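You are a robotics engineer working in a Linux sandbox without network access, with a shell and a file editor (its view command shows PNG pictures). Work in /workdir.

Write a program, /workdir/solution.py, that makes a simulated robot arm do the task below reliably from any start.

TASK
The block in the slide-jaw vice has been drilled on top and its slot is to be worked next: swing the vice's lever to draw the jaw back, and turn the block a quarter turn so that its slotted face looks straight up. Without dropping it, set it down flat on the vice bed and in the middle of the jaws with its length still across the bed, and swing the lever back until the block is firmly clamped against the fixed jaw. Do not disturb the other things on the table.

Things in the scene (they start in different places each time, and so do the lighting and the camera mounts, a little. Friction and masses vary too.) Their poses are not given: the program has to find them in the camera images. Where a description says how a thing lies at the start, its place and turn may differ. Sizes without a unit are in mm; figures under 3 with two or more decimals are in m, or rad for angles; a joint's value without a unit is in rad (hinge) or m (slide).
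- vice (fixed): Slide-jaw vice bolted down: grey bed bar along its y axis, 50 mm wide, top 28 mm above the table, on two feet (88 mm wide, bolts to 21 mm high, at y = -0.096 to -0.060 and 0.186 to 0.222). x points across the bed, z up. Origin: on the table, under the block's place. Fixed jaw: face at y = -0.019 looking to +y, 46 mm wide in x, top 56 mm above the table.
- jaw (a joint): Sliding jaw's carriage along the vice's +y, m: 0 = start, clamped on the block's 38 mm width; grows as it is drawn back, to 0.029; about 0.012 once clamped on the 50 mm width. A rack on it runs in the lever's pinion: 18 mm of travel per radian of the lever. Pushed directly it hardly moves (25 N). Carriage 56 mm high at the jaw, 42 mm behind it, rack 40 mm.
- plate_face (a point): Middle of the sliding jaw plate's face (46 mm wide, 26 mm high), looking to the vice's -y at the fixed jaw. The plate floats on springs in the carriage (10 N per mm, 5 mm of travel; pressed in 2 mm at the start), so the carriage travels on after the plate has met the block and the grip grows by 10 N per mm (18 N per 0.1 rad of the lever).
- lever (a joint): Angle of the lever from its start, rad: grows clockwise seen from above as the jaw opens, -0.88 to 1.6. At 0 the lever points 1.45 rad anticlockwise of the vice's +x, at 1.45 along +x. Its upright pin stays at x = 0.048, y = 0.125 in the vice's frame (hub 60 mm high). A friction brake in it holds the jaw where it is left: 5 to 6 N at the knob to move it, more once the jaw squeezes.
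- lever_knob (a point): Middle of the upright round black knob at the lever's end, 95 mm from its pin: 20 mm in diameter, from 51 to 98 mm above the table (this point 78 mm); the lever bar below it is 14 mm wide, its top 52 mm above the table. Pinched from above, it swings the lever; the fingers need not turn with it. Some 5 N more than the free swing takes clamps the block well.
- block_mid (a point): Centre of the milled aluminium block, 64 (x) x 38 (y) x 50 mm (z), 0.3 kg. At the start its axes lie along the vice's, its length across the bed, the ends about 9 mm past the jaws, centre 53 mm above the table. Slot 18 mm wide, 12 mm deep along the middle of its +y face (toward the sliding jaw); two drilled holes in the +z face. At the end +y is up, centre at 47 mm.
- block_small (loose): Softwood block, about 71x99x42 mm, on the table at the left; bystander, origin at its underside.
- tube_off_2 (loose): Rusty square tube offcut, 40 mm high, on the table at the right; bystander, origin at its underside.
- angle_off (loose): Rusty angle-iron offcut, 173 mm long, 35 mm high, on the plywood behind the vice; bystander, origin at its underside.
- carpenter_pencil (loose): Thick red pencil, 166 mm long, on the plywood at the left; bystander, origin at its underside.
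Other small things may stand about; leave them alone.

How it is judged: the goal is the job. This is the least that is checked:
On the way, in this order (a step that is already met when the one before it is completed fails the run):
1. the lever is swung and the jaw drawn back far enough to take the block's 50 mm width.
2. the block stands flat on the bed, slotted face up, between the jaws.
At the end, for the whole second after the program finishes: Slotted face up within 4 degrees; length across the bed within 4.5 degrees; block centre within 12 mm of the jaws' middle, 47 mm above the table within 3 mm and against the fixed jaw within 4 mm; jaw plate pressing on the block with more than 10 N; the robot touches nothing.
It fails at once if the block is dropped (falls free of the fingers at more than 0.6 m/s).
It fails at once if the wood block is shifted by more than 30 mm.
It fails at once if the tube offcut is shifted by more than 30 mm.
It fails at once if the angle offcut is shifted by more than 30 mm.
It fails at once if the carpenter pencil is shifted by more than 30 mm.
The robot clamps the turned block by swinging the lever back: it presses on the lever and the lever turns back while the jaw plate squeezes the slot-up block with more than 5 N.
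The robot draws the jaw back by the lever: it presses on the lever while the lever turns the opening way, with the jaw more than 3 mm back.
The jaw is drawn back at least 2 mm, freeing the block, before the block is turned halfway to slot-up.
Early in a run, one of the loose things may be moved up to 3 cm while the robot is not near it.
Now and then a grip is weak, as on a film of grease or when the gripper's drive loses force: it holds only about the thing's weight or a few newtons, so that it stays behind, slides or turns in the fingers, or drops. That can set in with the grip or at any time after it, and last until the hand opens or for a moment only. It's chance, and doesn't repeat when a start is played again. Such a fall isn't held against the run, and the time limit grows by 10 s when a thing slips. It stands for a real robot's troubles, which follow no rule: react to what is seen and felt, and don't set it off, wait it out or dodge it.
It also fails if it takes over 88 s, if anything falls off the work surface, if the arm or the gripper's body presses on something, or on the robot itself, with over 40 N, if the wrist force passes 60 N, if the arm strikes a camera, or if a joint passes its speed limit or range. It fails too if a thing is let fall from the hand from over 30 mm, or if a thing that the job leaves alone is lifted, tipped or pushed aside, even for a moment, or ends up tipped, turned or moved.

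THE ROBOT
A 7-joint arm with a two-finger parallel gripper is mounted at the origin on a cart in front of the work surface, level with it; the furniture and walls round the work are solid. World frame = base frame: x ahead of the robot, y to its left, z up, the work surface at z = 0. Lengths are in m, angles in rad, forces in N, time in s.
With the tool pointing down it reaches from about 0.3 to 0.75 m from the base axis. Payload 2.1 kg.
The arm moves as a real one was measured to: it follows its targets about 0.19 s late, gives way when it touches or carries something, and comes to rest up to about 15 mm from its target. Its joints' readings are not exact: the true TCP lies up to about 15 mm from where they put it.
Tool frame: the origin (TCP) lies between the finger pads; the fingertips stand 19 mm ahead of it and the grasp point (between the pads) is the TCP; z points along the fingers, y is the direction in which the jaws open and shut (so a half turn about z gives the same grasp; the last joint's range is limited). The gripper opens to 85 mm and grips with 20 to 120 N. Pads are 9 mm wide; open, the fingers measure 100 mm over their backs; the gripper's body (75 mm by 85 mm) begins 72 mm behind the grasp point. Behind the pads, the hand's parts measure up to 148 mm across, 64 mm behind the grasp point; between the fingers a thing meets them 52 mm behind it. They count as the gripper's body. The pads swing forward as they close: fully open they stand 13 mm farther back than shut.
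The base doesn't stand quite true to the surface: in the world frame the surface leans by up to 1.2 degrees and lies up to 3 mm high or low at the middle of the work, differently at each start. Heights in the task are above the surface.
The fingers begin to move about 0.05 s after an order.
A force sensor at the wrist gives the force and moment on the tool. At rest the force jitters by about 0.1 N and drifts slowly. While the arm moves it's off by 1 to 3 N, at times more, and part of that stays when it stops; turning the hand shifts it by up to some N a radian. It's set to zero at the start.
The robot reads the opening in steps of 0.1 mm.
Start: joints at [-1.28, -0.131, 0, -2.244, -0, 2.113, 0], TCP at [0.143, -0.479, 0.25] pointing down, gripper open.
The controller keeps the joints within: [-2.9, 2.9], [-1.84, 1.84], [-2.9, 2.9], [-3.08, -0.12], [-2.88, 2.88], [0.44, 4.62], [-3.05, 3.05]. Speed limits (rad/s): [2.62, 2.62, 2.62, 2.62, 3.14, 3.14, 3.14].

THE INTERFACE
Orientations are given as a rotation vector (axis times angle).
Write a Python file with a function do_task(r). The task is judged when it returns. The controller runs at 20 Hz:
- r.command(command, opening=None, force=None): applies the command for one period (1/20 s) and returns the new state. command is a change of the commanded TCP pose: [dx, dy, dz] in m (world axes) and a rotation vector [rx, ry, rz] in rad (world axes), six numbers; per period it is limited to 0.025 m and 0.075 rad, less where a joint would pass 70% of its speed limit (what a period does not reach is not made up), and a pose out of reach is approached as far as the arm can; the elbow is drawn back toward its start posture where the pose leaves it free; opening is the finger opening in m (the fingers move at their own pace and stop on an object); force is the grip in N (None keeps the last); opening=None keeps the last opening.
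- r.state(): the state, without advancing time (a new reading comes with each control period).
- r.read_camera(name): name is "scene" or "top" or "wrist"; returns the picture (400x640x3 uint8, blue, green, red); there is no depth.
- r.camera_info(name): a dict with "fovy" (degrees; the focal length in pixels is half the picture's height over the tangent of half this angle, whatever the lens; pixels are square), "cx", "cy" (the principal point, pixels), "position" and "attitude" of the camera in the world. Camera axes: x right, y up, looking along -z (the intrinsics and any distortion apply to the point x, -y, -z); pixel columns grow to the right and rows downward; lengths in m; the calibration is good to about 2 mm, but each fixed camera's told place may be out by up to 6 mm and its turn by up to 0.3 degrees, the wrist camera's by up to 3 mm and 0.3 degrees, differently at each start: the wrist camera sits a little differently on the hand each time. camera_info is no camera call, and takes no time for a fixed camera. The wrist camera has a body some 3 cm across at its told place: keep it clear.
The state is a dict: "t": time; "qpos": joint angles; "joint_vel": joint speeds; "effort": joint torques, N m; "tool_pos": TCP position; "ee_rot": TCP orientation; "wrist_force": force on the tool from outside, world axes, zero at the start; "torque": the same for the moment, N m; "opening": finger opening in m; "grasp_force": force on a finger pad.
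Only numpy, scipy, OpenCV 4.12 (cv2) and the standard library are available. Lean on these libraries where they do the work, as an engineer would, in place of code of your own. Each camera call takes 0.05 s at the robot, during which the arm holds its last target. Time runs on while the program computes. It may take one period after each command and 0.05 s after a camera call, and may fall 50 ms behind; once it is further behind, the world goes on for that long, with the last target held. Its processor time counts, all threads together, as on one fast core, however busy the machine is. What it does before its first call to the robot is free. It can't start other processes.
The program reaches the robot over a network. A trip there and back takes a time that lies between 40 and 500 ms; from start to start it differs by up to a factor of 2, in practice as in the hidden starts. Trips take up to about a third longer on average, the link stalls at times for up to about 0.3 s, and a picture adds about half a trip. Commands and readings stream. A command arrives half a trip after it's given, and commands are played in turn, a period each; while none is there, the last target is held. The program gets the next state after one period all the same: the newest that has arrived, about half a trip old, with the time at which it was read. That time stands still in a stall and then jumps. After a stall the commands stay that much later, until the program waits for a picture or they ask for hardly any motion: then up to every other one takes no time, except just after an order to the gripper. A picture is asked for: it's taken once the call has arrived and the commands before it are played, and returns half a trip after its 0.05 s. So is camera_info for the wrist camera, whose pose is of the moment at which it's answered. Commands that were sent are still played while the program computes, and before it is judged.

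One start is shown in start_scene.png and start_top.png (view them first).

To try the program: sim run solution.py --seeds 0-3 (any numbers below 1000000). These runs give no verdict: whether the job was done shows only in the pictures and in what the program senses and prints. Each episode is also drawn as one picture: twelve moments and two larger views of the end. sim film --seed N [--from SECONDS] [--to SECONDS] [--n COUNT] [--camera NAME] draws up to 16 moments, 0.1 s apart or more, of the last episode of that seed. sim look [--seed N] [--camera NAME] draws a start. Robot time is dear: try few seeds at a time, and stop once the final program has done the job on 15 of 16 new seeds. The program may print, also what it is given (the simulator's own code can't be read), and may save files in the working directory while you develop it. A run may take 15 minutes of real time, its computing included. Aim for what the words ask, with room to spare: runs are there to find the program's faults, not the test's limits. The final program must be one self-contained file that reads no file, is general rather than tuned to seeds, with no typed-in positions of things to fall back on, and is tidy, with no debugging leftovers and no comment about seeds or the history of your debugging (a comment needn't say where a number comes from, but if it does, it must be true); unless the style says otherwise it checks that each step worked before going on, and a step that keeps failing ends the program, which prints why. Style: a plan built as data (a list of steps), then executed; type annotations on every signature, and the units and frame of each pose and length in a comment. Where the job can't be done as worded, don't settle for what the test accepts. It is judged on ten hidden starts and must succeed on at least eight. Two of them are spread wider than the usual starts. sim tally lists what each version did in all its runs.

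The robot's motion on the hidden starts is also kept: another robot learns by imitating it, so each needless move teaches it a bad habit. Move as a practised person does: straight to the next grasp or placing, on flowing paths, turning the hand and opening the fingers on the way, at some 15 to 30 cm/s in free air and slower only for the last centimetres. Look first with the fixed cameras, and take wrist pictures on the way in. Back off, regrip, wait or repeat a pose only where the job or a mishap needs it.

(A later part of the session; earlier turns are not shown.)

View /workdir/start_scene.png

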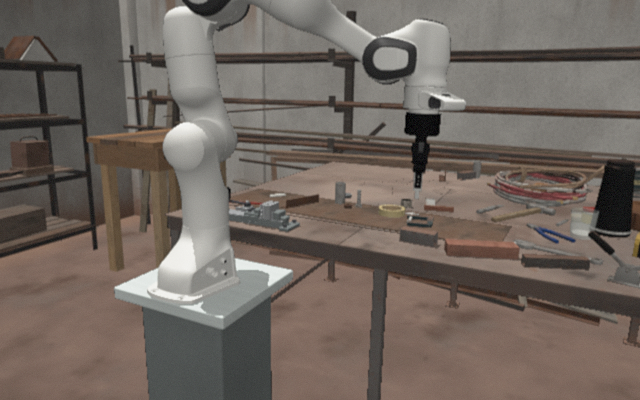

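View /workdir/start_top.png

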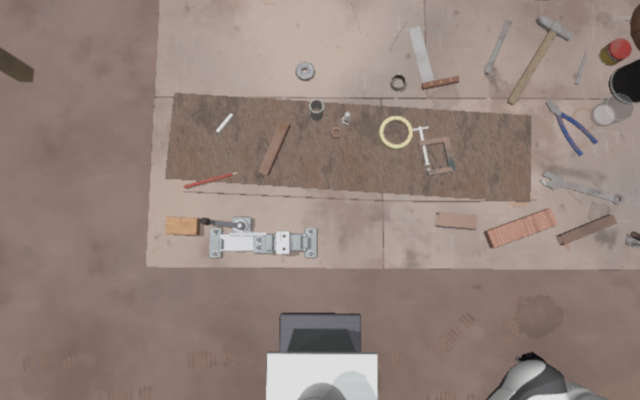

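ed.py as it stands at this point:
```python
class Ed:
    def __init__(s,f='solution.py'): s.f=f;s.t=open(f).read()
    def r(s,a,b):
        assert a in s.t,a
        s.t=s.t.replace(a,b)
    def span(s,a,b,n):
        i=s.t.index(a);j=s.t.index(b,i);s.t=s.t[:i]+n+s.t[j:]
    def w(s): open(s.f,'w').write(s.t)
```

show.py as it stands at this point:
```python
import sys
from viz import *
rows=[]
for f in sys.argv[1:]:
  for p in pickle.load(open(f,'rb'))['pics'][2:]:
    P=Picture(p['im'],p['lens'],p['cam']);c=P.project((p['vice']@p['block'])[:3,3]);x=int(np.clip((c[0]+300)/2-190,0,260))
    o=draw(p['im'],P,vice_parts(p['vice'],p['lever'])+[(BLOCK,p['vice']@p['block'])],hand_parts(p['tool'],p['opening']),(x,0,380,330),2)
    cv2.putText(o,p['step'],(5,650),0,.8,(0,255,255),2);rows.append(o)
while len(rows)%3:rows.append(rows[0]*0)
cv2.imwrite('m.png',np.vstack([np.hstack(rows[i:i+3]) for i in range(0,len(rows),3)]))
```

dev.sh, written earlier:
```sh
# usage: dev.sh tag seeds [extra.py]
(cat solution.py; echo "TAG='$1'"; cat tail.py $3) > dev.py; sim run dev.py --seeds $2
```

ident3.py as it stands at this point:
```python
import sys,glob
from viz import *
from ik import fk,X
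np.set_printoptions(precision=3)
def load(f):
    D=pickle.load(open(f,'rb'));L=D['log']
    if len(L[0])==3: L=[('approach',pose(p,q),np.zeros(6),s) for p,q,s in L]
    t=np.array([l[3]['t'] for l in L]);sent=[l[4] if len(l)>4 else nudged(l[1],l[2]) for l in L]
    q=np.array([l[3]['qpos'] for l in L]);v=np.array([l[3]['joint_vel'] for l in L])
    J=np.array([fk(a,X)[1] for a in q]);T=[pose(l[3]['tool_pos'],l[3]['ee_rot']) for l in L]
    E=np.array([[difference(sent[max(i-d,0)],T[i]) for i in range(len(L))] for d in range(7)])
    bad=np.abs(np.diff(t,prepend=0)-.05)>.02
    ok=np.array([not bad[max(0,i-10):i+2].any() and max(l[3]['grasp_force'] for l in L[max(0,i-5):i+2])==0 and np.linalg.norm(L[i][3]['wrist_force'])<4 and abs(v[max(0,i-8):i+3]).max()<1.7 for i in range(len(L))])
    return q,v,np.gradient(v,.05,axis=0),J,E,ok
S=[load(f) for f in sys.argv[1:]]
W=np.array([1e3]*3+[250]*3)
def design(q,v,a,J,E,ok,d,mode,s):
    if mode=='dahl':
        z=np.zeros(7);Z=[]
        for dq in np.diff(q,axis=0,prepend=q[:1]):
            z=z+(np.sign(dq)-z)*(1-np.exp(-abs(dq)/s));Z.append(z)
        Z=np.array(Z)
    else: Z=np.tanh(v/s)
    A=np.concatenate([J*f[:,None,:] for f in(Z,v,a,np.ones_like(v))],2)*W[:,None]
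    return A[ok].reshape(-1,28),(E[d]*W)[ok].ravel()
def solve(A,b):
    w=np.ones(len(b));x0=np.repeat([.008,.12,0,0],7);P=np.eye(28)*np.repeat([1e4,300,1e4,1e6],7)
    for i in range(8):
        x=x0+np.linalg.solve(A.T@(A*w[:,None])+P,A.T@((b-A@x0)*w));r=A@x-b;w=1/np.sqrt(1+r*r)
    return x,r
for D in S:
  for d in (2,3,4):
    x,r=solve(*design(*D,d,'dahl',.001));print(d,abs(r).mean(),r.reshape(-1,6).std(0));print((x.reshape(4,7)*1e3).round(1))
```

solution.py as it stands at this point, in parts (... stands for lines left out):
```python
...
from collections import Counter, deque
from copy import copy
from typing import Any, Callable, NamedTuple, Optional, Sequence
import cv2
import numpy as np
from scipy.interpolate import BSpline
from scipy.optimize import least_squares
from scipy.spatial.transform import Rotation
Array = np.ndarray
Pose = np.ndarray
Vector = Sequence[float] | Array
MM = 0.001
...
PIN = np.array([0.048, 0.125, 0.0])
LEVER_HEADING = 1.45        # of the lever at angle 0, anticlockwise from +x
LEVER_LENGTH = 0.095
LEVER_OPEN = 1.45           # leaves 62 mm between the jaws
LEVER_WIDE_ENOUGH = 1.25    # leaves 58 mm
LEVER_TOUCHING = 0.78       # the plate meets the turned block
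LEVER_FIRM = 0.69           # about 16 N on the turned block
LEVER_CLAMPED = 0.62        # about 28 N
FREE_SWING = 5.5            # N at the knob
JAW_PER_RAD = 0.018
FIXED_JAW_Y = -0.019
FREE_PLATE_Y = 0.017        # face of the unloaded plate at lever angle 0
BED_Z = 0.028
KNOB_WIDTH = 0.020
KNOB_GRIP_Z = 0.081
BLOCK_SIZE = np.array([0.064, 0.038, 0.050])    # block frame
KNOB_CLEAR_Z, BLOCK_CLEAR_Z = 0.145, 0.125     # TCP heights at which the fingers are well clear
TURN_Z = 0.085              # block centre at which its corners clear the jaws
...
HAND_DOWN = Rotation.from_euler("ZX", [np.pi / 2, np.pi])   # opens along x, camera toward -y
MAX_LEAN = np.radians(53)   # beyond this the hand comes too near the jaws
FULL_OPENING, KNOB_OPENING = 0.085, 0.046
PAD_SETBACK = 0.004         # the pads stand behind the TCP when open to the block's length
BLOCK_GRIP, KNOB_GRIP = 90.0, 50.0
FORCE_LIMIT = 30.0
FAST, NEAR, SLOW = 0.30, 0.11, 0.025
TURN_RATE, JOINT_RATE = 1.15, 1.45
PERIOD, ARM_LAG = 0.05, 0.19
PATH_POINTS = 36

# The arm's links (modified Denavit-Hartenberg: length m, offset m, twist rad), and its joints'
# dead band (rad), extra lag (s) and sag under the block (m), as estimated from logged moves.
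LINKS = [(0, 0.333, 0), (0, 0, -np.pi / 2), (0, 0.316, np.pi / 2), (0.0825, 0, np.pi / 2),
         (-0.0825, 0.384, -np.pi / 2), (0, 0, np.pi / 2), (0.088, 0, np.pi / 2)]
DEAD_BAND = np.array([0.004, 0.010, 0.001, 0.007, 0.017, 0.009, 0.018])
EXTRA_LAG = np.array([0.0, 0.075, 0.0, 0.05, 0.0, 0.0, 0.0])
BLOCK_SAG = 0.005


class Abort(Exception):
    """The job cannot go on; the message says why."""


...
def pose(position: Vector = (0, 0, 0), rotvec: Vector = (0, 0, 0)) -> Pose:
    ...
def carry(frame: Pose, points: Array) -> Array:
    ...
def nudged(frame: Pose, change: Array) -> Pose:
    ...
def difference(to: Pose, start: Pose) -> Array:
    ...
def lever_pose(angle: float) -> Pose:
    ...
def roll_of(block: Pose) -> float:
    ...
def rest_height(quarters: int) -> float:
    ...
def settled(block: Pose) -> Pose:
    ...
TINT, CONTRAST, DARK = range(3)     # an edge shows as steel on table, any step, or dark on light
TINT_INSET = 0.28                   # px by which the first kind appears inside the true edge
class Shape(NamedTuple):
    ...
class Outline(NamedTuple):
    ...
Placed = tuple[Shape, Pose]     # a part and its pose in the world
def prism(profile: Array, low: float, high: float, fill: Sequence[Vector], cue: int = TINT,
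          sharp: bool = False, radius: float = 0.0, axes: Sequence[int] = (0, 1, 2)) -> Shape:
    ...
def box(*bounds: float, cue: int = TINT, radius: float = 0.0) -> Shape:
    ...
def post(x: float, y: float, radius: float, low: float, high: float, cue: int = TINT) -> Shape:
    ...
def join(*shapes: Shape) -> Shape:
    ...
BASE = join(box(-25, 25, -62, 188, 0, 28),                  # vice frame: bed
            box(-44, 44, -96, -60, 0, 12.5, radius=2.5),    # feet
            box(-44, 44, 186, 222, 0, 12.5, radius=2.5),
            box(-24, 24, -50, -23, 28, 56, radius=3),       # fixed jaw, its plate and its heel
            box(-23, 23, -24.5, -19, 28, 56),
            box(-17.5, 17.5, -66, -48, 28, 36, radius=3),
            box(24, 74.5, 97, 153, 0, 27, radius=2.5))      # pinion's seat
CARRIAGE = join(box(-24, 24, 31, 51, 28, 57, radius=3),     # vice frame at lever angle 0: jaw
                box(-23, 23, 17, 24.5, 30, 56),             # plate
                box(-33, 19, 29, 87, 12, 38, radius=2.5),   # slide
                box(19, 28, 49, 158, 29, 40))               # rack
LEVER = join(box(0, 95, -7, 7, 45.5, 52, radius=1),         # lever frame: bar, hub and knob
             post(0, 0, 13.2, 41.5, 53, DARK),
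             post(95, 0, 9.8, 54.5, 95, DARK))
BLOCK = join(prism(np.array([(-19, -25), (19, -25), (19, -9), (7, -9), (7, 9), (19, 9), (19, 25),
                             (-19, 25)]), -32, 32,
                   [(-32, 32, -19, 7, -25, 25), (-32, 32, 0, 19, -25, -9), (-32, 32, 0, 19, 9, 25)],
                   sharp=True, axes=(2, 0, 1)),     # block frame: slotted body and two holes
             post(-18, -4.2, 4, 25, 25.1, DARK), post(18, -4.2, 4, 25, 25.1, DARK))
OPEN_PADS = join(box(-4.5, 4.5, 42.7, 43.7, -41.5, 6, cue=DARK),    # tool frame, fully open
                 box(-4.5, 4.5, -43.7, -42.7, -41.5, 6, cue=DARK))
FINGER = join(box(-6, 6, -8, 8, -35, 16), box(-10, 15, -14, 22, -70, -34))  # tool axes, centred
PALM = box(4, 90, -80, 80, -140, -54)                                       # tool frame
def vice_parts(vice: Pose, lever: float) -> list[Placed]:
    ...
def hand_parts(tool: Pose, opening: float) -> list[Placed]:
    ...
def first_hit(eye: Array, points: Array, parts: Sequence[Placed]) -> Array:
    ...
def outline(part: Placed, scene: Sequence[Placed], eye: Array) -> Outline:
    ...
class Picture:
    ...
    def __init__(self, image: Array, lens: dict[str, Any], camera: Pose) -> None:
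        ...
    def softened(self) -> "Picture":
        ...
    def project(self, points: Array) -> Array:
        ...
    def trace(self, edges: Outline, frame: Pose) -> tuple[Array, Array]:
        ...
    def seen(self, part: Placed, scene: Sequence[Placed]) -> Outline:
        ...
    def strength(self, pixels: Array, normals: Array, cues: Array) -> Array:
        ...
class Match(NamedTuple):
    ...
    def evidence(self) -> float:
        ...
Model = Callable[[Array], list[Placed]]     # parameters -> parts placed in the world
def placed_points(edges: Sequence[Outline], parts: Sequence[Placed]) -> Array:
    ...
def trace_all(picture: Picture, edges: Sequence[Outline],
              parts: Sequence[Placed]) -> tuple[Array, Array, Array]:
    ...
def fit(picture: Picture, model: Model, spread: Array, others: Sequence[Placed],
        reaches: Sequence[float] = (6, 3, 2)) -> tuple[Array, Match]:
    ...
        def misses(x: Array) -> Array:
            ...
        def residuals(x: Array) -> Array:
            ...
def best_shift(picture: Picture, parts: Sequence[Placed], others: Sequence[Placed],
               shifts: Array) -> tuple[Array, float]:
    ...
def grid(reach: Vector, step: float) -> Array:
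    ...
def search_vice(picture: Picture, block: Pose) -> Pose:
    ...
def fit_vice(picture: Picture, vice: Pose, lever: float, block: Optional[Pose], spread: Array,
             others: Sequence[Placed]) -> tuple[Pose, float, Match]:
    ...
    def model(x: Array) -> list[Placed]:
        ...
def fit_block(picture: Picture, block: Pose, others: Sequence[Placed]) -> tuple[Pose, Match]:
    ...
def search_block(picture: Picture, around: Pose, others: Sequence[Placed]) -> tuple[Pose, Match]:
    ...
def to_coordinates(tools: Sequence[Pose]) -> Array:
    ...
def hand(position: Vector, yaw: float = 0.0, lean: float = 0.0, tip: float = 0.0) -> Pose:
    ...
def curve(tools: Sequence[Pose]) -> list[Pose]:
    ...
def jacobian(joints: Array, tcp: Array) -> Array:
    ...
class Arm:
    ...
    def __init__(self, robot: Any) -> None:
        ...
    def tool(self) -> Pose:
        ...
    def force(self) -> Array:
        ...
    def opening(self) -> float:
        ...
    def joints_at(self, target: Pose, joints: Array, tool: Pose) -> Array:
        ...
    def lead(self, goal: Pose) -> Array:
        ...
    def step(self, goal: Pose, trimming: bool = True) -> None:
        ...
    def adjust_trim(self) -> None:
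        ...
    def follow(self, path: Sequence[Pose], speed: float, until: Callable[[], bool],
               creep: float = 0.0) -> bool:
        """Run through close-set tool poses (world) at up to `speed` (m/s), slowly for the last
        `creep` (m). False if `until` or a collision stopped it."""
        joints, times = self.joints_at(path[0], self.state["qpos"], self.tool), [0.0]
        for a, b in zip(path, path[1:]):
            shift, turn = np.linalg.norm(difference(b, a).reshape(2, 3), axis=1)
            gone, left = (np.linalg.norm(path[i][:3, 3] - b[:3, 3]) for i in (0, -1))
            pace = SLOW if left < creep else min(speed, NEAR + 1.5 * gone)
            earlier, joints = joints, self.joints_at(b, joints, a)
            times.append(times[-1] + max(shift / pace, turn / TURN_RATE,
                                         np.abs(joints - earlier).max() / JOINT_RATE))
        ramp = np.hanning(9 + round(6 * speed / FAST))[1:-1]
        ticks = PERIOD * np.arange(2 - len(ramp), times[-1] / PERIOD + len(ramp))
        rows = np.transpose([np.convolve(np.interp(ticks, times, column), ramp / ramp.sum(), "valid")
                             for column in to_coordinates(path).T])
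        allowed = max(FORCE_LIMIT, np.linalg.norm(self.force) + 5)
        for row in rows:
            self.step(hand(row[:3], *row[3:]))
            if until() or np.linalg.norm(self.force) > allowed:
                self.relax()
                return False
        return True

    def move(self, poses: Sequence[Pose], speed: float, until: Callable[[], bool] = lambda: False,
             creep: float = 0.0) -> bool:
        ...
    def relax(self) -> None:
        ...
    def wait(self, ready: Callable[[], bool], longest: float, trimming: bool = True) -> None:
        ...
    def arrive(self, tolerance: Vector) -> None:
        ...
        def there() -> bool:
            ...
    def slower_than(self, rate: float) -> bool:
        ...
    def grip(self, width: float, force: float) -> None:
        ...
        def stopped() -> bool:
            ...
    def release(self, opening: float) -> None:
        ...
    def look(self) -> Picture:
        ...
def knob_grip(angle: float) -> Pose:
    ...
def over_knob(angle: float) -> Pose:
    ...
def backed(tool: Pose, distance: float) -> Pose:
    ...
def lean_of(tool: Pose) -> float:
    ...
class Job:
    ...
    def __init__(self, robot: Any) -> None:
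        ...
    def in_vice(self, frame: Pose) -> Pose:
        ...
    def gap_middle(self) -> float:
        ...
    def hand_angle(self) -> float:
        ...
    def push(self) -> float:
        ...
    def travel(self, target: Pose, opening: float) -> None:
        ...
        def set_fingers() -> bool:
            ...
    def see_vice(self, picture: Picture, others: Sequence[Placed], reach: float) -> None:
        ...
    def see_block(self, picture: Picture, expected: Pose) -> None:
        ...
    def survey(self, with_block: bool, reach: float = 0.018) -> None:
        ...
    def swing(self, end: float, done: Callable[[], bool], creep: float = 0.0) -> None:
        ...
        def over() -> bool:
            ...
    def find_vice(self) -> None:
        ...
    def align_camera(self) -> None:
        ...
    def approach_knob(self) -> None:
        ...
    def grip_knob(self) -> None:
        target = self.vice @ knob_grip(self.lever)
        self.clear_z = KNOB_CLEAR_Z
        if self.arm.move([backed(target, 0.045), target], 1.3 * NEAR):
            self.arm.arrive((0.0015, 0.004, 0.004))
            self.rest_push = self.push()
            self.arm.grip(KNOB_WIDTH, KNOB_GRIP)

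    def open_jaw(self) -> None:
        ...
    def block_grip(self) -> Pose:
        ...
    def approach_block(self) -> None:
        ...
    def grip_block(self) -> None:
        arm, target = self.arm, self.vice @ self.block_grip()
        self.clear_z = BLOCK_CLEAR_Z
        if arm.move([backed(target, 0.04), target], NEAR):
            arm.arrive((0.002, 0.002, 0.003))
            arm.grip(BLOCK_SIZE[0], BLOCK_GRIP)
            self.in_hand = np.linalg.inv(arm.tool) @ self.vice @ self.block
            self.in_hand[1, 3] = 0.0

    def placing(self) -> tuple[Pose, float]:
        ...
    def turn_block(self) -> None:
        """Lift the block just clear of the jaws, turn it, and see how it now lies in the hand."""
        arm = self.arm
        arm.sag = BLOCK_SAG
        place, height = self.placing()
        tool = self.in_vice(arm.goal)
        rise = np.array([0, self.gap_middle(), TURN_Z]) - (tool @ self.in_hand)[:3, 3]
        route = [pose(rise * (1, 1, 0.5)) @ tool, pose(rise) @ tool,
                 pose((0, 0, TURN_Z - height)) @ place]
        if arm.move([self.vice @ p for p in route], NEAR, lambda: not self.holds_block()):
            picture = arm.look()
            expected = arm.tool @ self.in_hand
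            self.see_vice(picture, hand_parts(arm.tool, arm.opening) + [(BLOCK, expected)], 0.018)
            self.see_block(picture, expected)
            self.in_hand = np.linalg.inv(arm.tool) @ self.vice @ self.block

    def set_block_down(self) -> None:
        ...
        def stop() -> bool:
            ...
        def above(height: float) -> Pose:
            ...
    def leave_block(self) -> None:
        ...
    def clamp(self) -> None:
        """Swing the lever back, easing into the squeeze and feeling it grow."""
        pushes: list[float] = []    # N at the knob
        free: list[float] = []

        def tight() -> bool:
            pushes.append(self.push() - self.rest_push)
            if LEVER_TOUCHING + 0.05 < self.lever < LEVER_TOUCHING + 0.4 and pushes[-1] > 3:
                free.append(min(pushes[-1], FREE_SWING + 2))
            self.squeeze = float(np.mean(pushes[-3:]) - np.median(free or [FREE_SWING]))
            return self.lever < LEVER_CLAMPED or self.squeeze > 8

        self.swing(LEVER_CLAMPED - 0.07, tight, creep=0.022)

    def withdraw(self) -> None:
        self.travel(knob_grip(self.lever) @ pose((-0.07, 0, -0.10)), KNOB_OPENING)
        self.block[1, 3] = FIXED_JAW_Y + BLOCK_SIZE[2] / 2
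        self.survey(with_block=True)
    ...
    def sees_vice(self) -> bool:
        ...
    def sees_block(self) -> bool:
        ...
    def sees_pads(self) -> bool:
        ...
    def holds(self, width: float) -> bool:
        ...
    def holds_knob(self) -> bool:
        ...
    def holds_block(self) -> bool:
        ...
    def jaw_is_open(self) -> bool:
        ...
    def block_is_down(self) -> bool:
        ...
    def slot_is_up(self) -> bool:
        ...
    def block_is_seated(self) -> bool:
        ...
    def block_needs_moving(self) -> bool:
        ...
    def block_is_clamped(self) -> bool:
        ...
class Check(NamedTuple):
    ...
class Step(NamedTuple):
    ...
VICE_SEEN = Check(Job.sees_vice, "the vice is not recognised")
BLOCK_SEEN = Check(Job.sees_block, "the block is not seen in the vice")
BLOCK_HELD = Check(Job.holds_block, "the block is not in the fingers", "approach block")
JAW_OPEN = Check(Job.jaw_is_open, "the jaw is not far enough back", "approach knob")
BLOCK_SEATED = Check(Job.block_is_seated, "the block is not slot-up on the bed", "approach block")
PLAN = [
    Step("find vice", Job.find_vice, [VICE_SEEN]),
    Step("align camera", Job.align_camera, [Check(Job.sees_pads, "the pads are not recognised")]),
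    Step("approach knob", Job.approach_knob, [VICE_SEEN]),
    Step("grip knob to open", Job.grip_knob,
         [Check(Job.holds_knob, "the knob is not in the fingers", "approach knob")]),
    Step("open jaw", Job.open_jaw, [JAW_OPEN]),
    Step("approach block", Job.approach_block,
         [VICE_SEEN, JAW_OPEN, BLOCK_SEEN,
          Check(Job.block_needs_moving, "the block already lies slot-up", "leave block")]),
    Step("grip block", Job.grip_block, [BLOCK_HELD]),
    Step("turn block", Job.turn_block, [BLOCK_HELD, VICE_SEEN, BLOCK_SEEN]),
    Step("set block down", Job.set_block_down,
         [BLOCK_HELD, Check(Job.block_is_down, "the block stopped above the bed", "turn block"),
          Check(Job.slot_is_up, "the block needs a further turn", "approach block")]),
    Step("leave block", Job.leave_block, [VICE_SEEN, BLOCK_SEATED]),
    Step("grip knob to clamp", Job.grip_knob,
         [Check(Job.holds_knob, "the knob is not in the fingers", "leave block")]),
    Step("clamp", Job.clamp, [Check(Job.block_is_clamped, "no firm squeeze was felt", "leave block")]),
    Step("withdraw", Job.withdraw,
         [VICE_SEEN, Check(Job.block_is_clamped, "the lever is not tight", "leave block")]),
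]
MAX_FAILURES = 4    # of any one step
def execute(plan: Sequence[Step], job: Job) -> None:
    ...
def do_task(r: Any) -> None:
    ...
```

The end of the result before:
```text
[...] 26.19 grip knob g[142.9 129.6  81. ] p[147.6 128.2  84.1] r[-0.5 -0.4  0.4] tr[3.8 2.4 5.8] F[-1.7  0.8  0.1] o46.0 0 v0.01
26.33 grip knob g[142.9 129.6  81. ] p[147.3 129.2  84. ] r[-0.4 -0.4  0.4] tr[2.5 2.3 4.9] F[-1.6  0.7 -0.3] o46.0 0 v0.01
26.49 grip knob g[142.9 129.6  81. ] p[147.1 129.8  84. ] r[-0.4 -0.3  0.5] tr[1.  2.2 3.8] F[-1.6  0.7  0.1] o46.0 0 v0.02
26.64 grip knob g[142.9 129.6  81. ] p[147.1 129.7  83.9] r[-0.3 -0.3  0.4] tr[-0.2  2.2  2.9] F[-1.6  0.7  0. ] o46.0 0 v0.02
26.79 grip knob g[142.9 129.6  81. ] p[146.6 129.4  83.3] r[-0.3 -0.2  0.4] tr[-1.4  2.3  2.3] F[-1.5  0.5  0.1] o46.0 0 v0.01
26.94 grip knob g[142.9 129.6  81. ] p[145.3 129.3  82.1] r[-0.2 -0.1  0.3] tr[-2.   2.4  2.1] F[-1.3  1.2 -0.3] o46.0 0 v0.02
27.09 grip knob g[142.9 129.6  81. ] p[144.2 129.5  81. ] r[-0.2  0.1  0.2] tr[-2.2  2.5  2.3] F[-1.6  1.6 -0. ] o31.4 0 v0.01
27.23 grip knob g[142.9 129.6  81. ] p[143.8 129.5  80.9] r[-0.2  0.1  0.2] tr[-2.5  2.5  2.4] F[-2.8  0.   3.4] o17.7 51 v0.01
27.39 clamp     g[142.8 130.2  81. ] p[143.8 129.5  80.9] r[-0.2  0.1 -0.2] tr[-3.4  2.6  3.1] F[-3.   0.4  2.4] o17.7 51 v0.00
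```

```bash
cd /workdir; sed '/^for D in S/,$d; s/for d in range(7)\]/for d in range(12)]/' ident3.py > ident5.py; cat >> ident5.py <<'E'
As=[];Es=[]
for D in S:
    D=list(D);ok=D[-1];D[-1]=np.ones(len(ok),bool);A,_=design(*D,3,'dahl',.001);As.append(A.reshape(-1,6,28));Es.append(D[4]*W)
x=np.repeat([.008,.14,.005,0],7)
for it in range(5):
    AA=[];bb=[]
    for A,E,D in zip(As,Es,S):
        ok=D[-1];C=(np.abs(E-A@x).sum(2)*ok).T;C[:,:3]+=1e3;n=12;pen=15*abs(np.arange(n)[:,None]-np.arange(n));acc=C[0];bp=[]
        for c in C[1:]: m=acc[None]+pen;bp.append(m.argmin(1));acc=m.min(1)+c
        d=[acc.argmin()]
        for b in bp[::-1]:d.append(b[d[-1]])
        d=np.array(d[::-1]);AA.append(A[ok].reshape(-1,28));bb.append(E[d,np.arange(len(d))][ok].ravel())
    x,r=solve(np.vstack(AA),np.concatenate(bb))
print(r.reshape(-1,6).std(0));print((x.reshape(4,7)*1e3).round(1))
for A,b in zip(AA,bb):print((solve(A,b)[0].reshape(4,7)*1e3).round(0)[[0,1,3]])
E
python3 ident5.py data/c_*
```

```text
[5.425 2.679 3.402 2.368 2.607 3.021]
[[  1.2   2.9   0.6   3.2  15.3   8.8  14.1]
 [ 86.6 147.4 100.2 144.  125.6 131.7 131.6]
 [  8.5   6.1   3.6   5.2  -0.2   5.    0.8]
 [  1.6  -5.5  -1.1  -0.   -0.2  -4.6   1.6]]
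[[  1.   2.   1.   3.  13.  10.  15.]
 [ 69. 146.  74. 135. 116. 113. 119.]
 [  1.  -5.  -0.  -0.   1.  -5.   1.]]
[[  2.   3.  -1.   4.  15.   7.  16.]
 [104. 154. 135. 145. 122. 135. 127.]
 [  1.  -5.  -1.   1.  -3.  -3.   3.]]
[[  0.   3.   1.   2.  19.   9.  15.]
 [102. 156. 112. 169. 127. 145. 134.]
 [  0.  -6.  -0.  -1.  -1.  -3.   2.]]
[[  1.   2.   0.   3.  15.   6.   9.]
 [ 83. 147.  93. 145. 130. 146. 142.]
 [  1.  -4.  -2.   2.   0.  -4.  -0.]]
```

```bash
cd /workdir; python3 - <<'E'
from ed import Ed
e=Ed()
e.r('[0.004, 0.010, 0.001, 0.007, 0.017, 0.009, 0.018]','[0.0015, 0.003, 0.001, 0.003, 0.015, 0.009, 0.014]')
e.r('[0.0, 0.075, 0.0, 0.05, 0.0, 0.0, 0.0]','[-0.04, 0.015, -0.03, 0.015, 0.0, 0.0, 0.0]')
e.r('min(speed, NEAR + 1.5 * gone)','min(speed, 0.8 * NEAR + 1.8 * gone)')
e.span('        rise = np.array([0, self.gap_middle(), TURN_Z])','        if arm.move([self.vice @ p','''        centre = (tool @ self.in_hand)[:3, 3]
        pivot = np.array([0, (centre[1] + self.gap_middle()) / 2, TURN_Z])      # m, vice frame
        route = [pose((pivot - centre) * (1, 1, 0.5)) @ tool, pose(pivot - centre) @ tool,
                 pose(pivot - (0, self.gap_middle(), height)) @ place]
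''')
e.r('BLOCK_SAG = 0.005','BLOCK_SAG = 0.004')
e.r('(0.0015, 0.004, 0.004)','(0.0025, 0.004, 0.005)')
e.r('arm.arrive((0.002, 0.002, 0.003))','arm.arrive((0.0025, 0.0025, 0.003))')
e.r('LEVER_CLAMPED = 0.62        # about 28 N','LEVER_CLAMPED = 0.64        # about 25 N\nLEVER_TIGHTEST = 0.58       # about 36 N, with 1.4 mm of spring travel left')
e.r('            return self.lever < LEVER_CLAMPED or self.squeeze > 8','            enough = 5 if self.lever < LEVER_CLAMPED else 9\n            return self.squeeze > enough or self.lever < LEVER_TIGHTEST')
e.r('self.swing(LEVER_CLAMPED - 0.07, tight, creep=0.022)','self.swing(LEVER_TIGHTEST - 0.06, tight, creep=0.024)')
e.w()
E
cat > inj.py <<'E'
# fault injection: loosen the fingers once
class Loose:
    def __init__(s,r): s.r=r;s.n=None;s.k=0
    def __getattr__(s,k): return getattr(s.r,k)
    def command(s,c,o,f):
        if CUR[0]==STEP:
            s.k+=1
            if s.n is None and s.k>AT:s.n=LEN
        if s.n: s.n-=1;o=OPEN
        return s.r.command(c,o,f)
_d2=do_task
def do_task(r): _d2(Loose(r))
E
for a in "4 turn_block 22 6 0.067" "5 turn_block 1 22 0.066"; do set -- $a; (echo "STEP='$2'.replace('_',' ');AT=$3;LEN=$4;OPEN=$5"; cat inj.py) > x.py; sh dev.sh d $1 x.py; done; python3 show.py $(ls -tr data/d_*|head -1)
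```

View /workdir/m.png

```text
seed 4: ran (31.61 s, 0.95 s of it while the program computed)
  peaks (forces smoothed over 0.04 s; joint_speed as a share of its limit): {'wrist_N': 7.75, 'joint_speed': 0.51}
  printed:
      0.0 find vice          F 0.0 o85.4 L0.00 V[532.4 -46.1   0.1][-0.   0.  -8.9] 0.92 B[ 0.  0. 53.][0. 0. 0.] 0.00
      0.5 align camera       F 0.1 o85.0 L0.00 [ -68.4  -17.3 -154.6] d[ 1.4  0.7 -2.1] 0.93 lag 6
      4.6 approach knob      F 3.8 o46.0 L-0.01 V[554.6 -57.3   8. ][-0.3 -0.1 -6.9] 0.92 B[ 0.  0. 53.][0. 0. 0.] 0.00
      6.5 grip knob to open  F 5.6 o18.1 L-0.01 err[ 0.3 -1.5  2.6] gf 51 sq 0.0 B[ 0.  0. 53.][0. 0. 0.]
      8.6 open jaw           F 6.5 o41.5 L1.42 err[ 0.3 -0.7 -1. ] gf 0 sq 0.0 B[ 0.  0. 53.][0. 0. 0.]
     12.2 approach block     F 2.9 o85.0 L1.43 V[547.9 -52.9  10.4][-0.4 -0.1 -6.8] 0.78 B[ 1.4  0.5 53. ][ 0.   0.6 -0. ] 0.97
     14.0 grip block         F 4.9 o62.1 L1.43 err[-0.1  1.   2.7] gf 101 sq 0.0 B[ 1.4  0.5 53. ][ 0.   0.6 -0. ]
     16.9 turn block         F 6.9 o57.0 L1.40 V[542.4 -55.7   6.9][-0.3 -0.3 -6.5] 0.76 B[ 6.5 18.4 60.1][82.  -0.8  1. ] 0.88
     20.0 set block down     F 5.4 o57.0 L1.40 err[0. 0. 0.] gf 97 sq 0.0 B[ 2.8 14.8 45.7][90.9 -0.6 -0.2]
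     24.1 leave block        F 3.6 o46.0 L1.41 V[551.7 -60.8  11.1][-1.1 -0.2 -6.8] 0.84 B[ 4.7 14.  47. ][90.  -0.5 -0.3] 0.96
     26.1 grip knob to clamp F 5.1 o17.4 L1.41 err[-2.4 -1.6  2.8] gf 51 sq 0.0 B[ 4.7 14.  47. ][90.  -0.5 -0.3]
     28.3 clamp              F 8.4 o40.8 L0.63 err[ 1.3  2.4 -1.9] gf 0 sq 5.1 B[ 4.7 14.  47. ][90.  -0.5 -0.3]
     30.2 withdraw           F 2.5 o46.0 L0.63 V[551.9 -58.8  10.8][-1.2 -0.3 -6.7] 0.91 B[ 5.2  5.1 47. ][90.   0.1  0. ] 0.94
    The block is clamped slot-up.
    data/d_463960.pkl
seed 4 drawn, picture: /workdir/pics/film_9_4.png
1 run
seed 5: ran (46.7 s, 1.21 s of it while the program computed)
  peaks (forces smoothed over 0.04 s; joint_speed as a share of its limit): {'wrist_N': 24.74, 'joint_speed': 0.5}
  printed:
      0.0 find vice          F 0.0 o85.4 L0.00 V[458.3 -42.3   0.1][ 0.  -0.  -4.9] 0.83 B[ 0.  0. 53.][0. 0. 0.] 0.00
      0.4 align camera       F 0.2 o85.0 L0.00 [ -66.8  -16.7 -154.3] d[ 3.   1.3 -1.8] 0.98 lag 5
      4.9 approach knob      F 3.7 o46.0 L-0.01 V[475.5 -49.5   4.5][ 0.2 -0.1 -2.9] 0.91 B[ 0.  0. 53.][0. 0. 0.] 0.00
      6.7 grip knob to open  F10.1 o18.1 L-0.01 err[-0.6 -1.1  3.6] gf 51 sq 0.0 B[ 0.  0. 53.][0. 0. 0.]
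      8.8 open jaw           F 7.3 o45.4 L1.43 err[ 0.7 -0.1 -1.3] gf 0 sq 0.0 B[ 0.  0. 53.][0. 0. 0.]
     11.8 approach block     F 2.3 o85.0 L1.40 V[469.1 -45.    2. ][ 0.2 -0.1 -2.8] 0.78 B[-3.2 -0.4 53. ][-0.   0.1  0.1] 0.98
     13.8 grip block         F 3.7 o62.0 L1.40 err[-0.1  0.6  2.9] gf 101 sq 0.0 B[-3.2 -0.4 53. ][-0.   0.1  0.1]
     17.4 turn block         F23.7 o58.8 L1.40 V[462.2 -48.7  -0.3][ 0.1 -0.3 -2.5] 0.94 B[ 7.3 13.5 62.7][39.5 -0.6 -0.3] 0.91
     19.1 set block down     F27.1 o58.8 L1.40 err[0. 0. 0.] gf 99 sq 0.0 B[ 8.5 56.3 86.9][6.2 1.3 1.3]
    After 'set block down' the block stopped above the bed; going on from 'turn block'.
     20.8 turn block         F10.0 o58.8 L1.41 V[468.2 -48.7   3.4][ 0.4 -0.6 -2.6] 0.82 B[-6.  38.2 79.8][ 6.2 -0.3  0.2] 0.98
     23.5 set block down     F 4.7 o58.8 L1.41 err[0. 0. 0.] gf 98 sq 0.0 B[ 1.2 11.6 53. ][-0.1 -0.1  0. ]
    After 'set block down' the block needs a further turn; going on from 'approach block'.
     26.5 approach block     F 7.0 o85.0 L1.40 V[470.4 -45.4   2.7][ 0.4 -0.6 -2.9] 0.88 B[ 3.2 11.3 53. ][-0.   0.5  0.2] 1.00
     28.5 grip block         F 2.3 o61.9 L1.40 err[-1.3 -1.7  0.7] gf 98 sq 0.0 B[ 3.2 11.3 53. ][-0.   0.5  0.2]
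     32.0 turn block         F 6.8 o61.8 L1.40 V[463.7 -50.   -0.4][ 0.7 -0.9 -3. ] 0.90 B[ 8.1 15.3 88.1][91.1 -0.5  0.6] 0.97
     34.5 set block down     F 5.6 o61.8 L1.40 err[0. 0. 0.] gf 101 sq 0.0 B[-4.1 12.  48.2][89.6  0.4 -0.8]
     39.3 leave block        F 4.2 o46.0 L1.41 V[473.8 -53.2   3.6][ 0.2 -0.8 -2.7] 0.85 B[-3.   9.1 47. ][90.  -0.1 -0.3] 0.89
     41.1 grip knob to clamp F 7.4 o17.8 L1.41 err[-1.2  0.3  5. ] gf 51 sq 0.0 B[-3.   9.1 47. ][90.  -0.1 -0.3]
     43.5 clamp              F11.1 o44.7 L0.60 err[ 3.1  0.7 -2.3] gf 0 sq 5.0 B[-3.   9.1 47. ][90.  -0.1 -0.3]
     45.3 withdraw           F 3.2 o46.0 L0.62 V[474.  -51.    4.8][ 0.1 -0.7 -2.8] 0.91 B[-2.6  5.1 47. ][90.   0.   0.1] 0.92
    The block is clamped slot-up.
    data/d_422783.pkl
seed 5 drawn, picture: /workdir/pics/film_10_5.png
1 run
```

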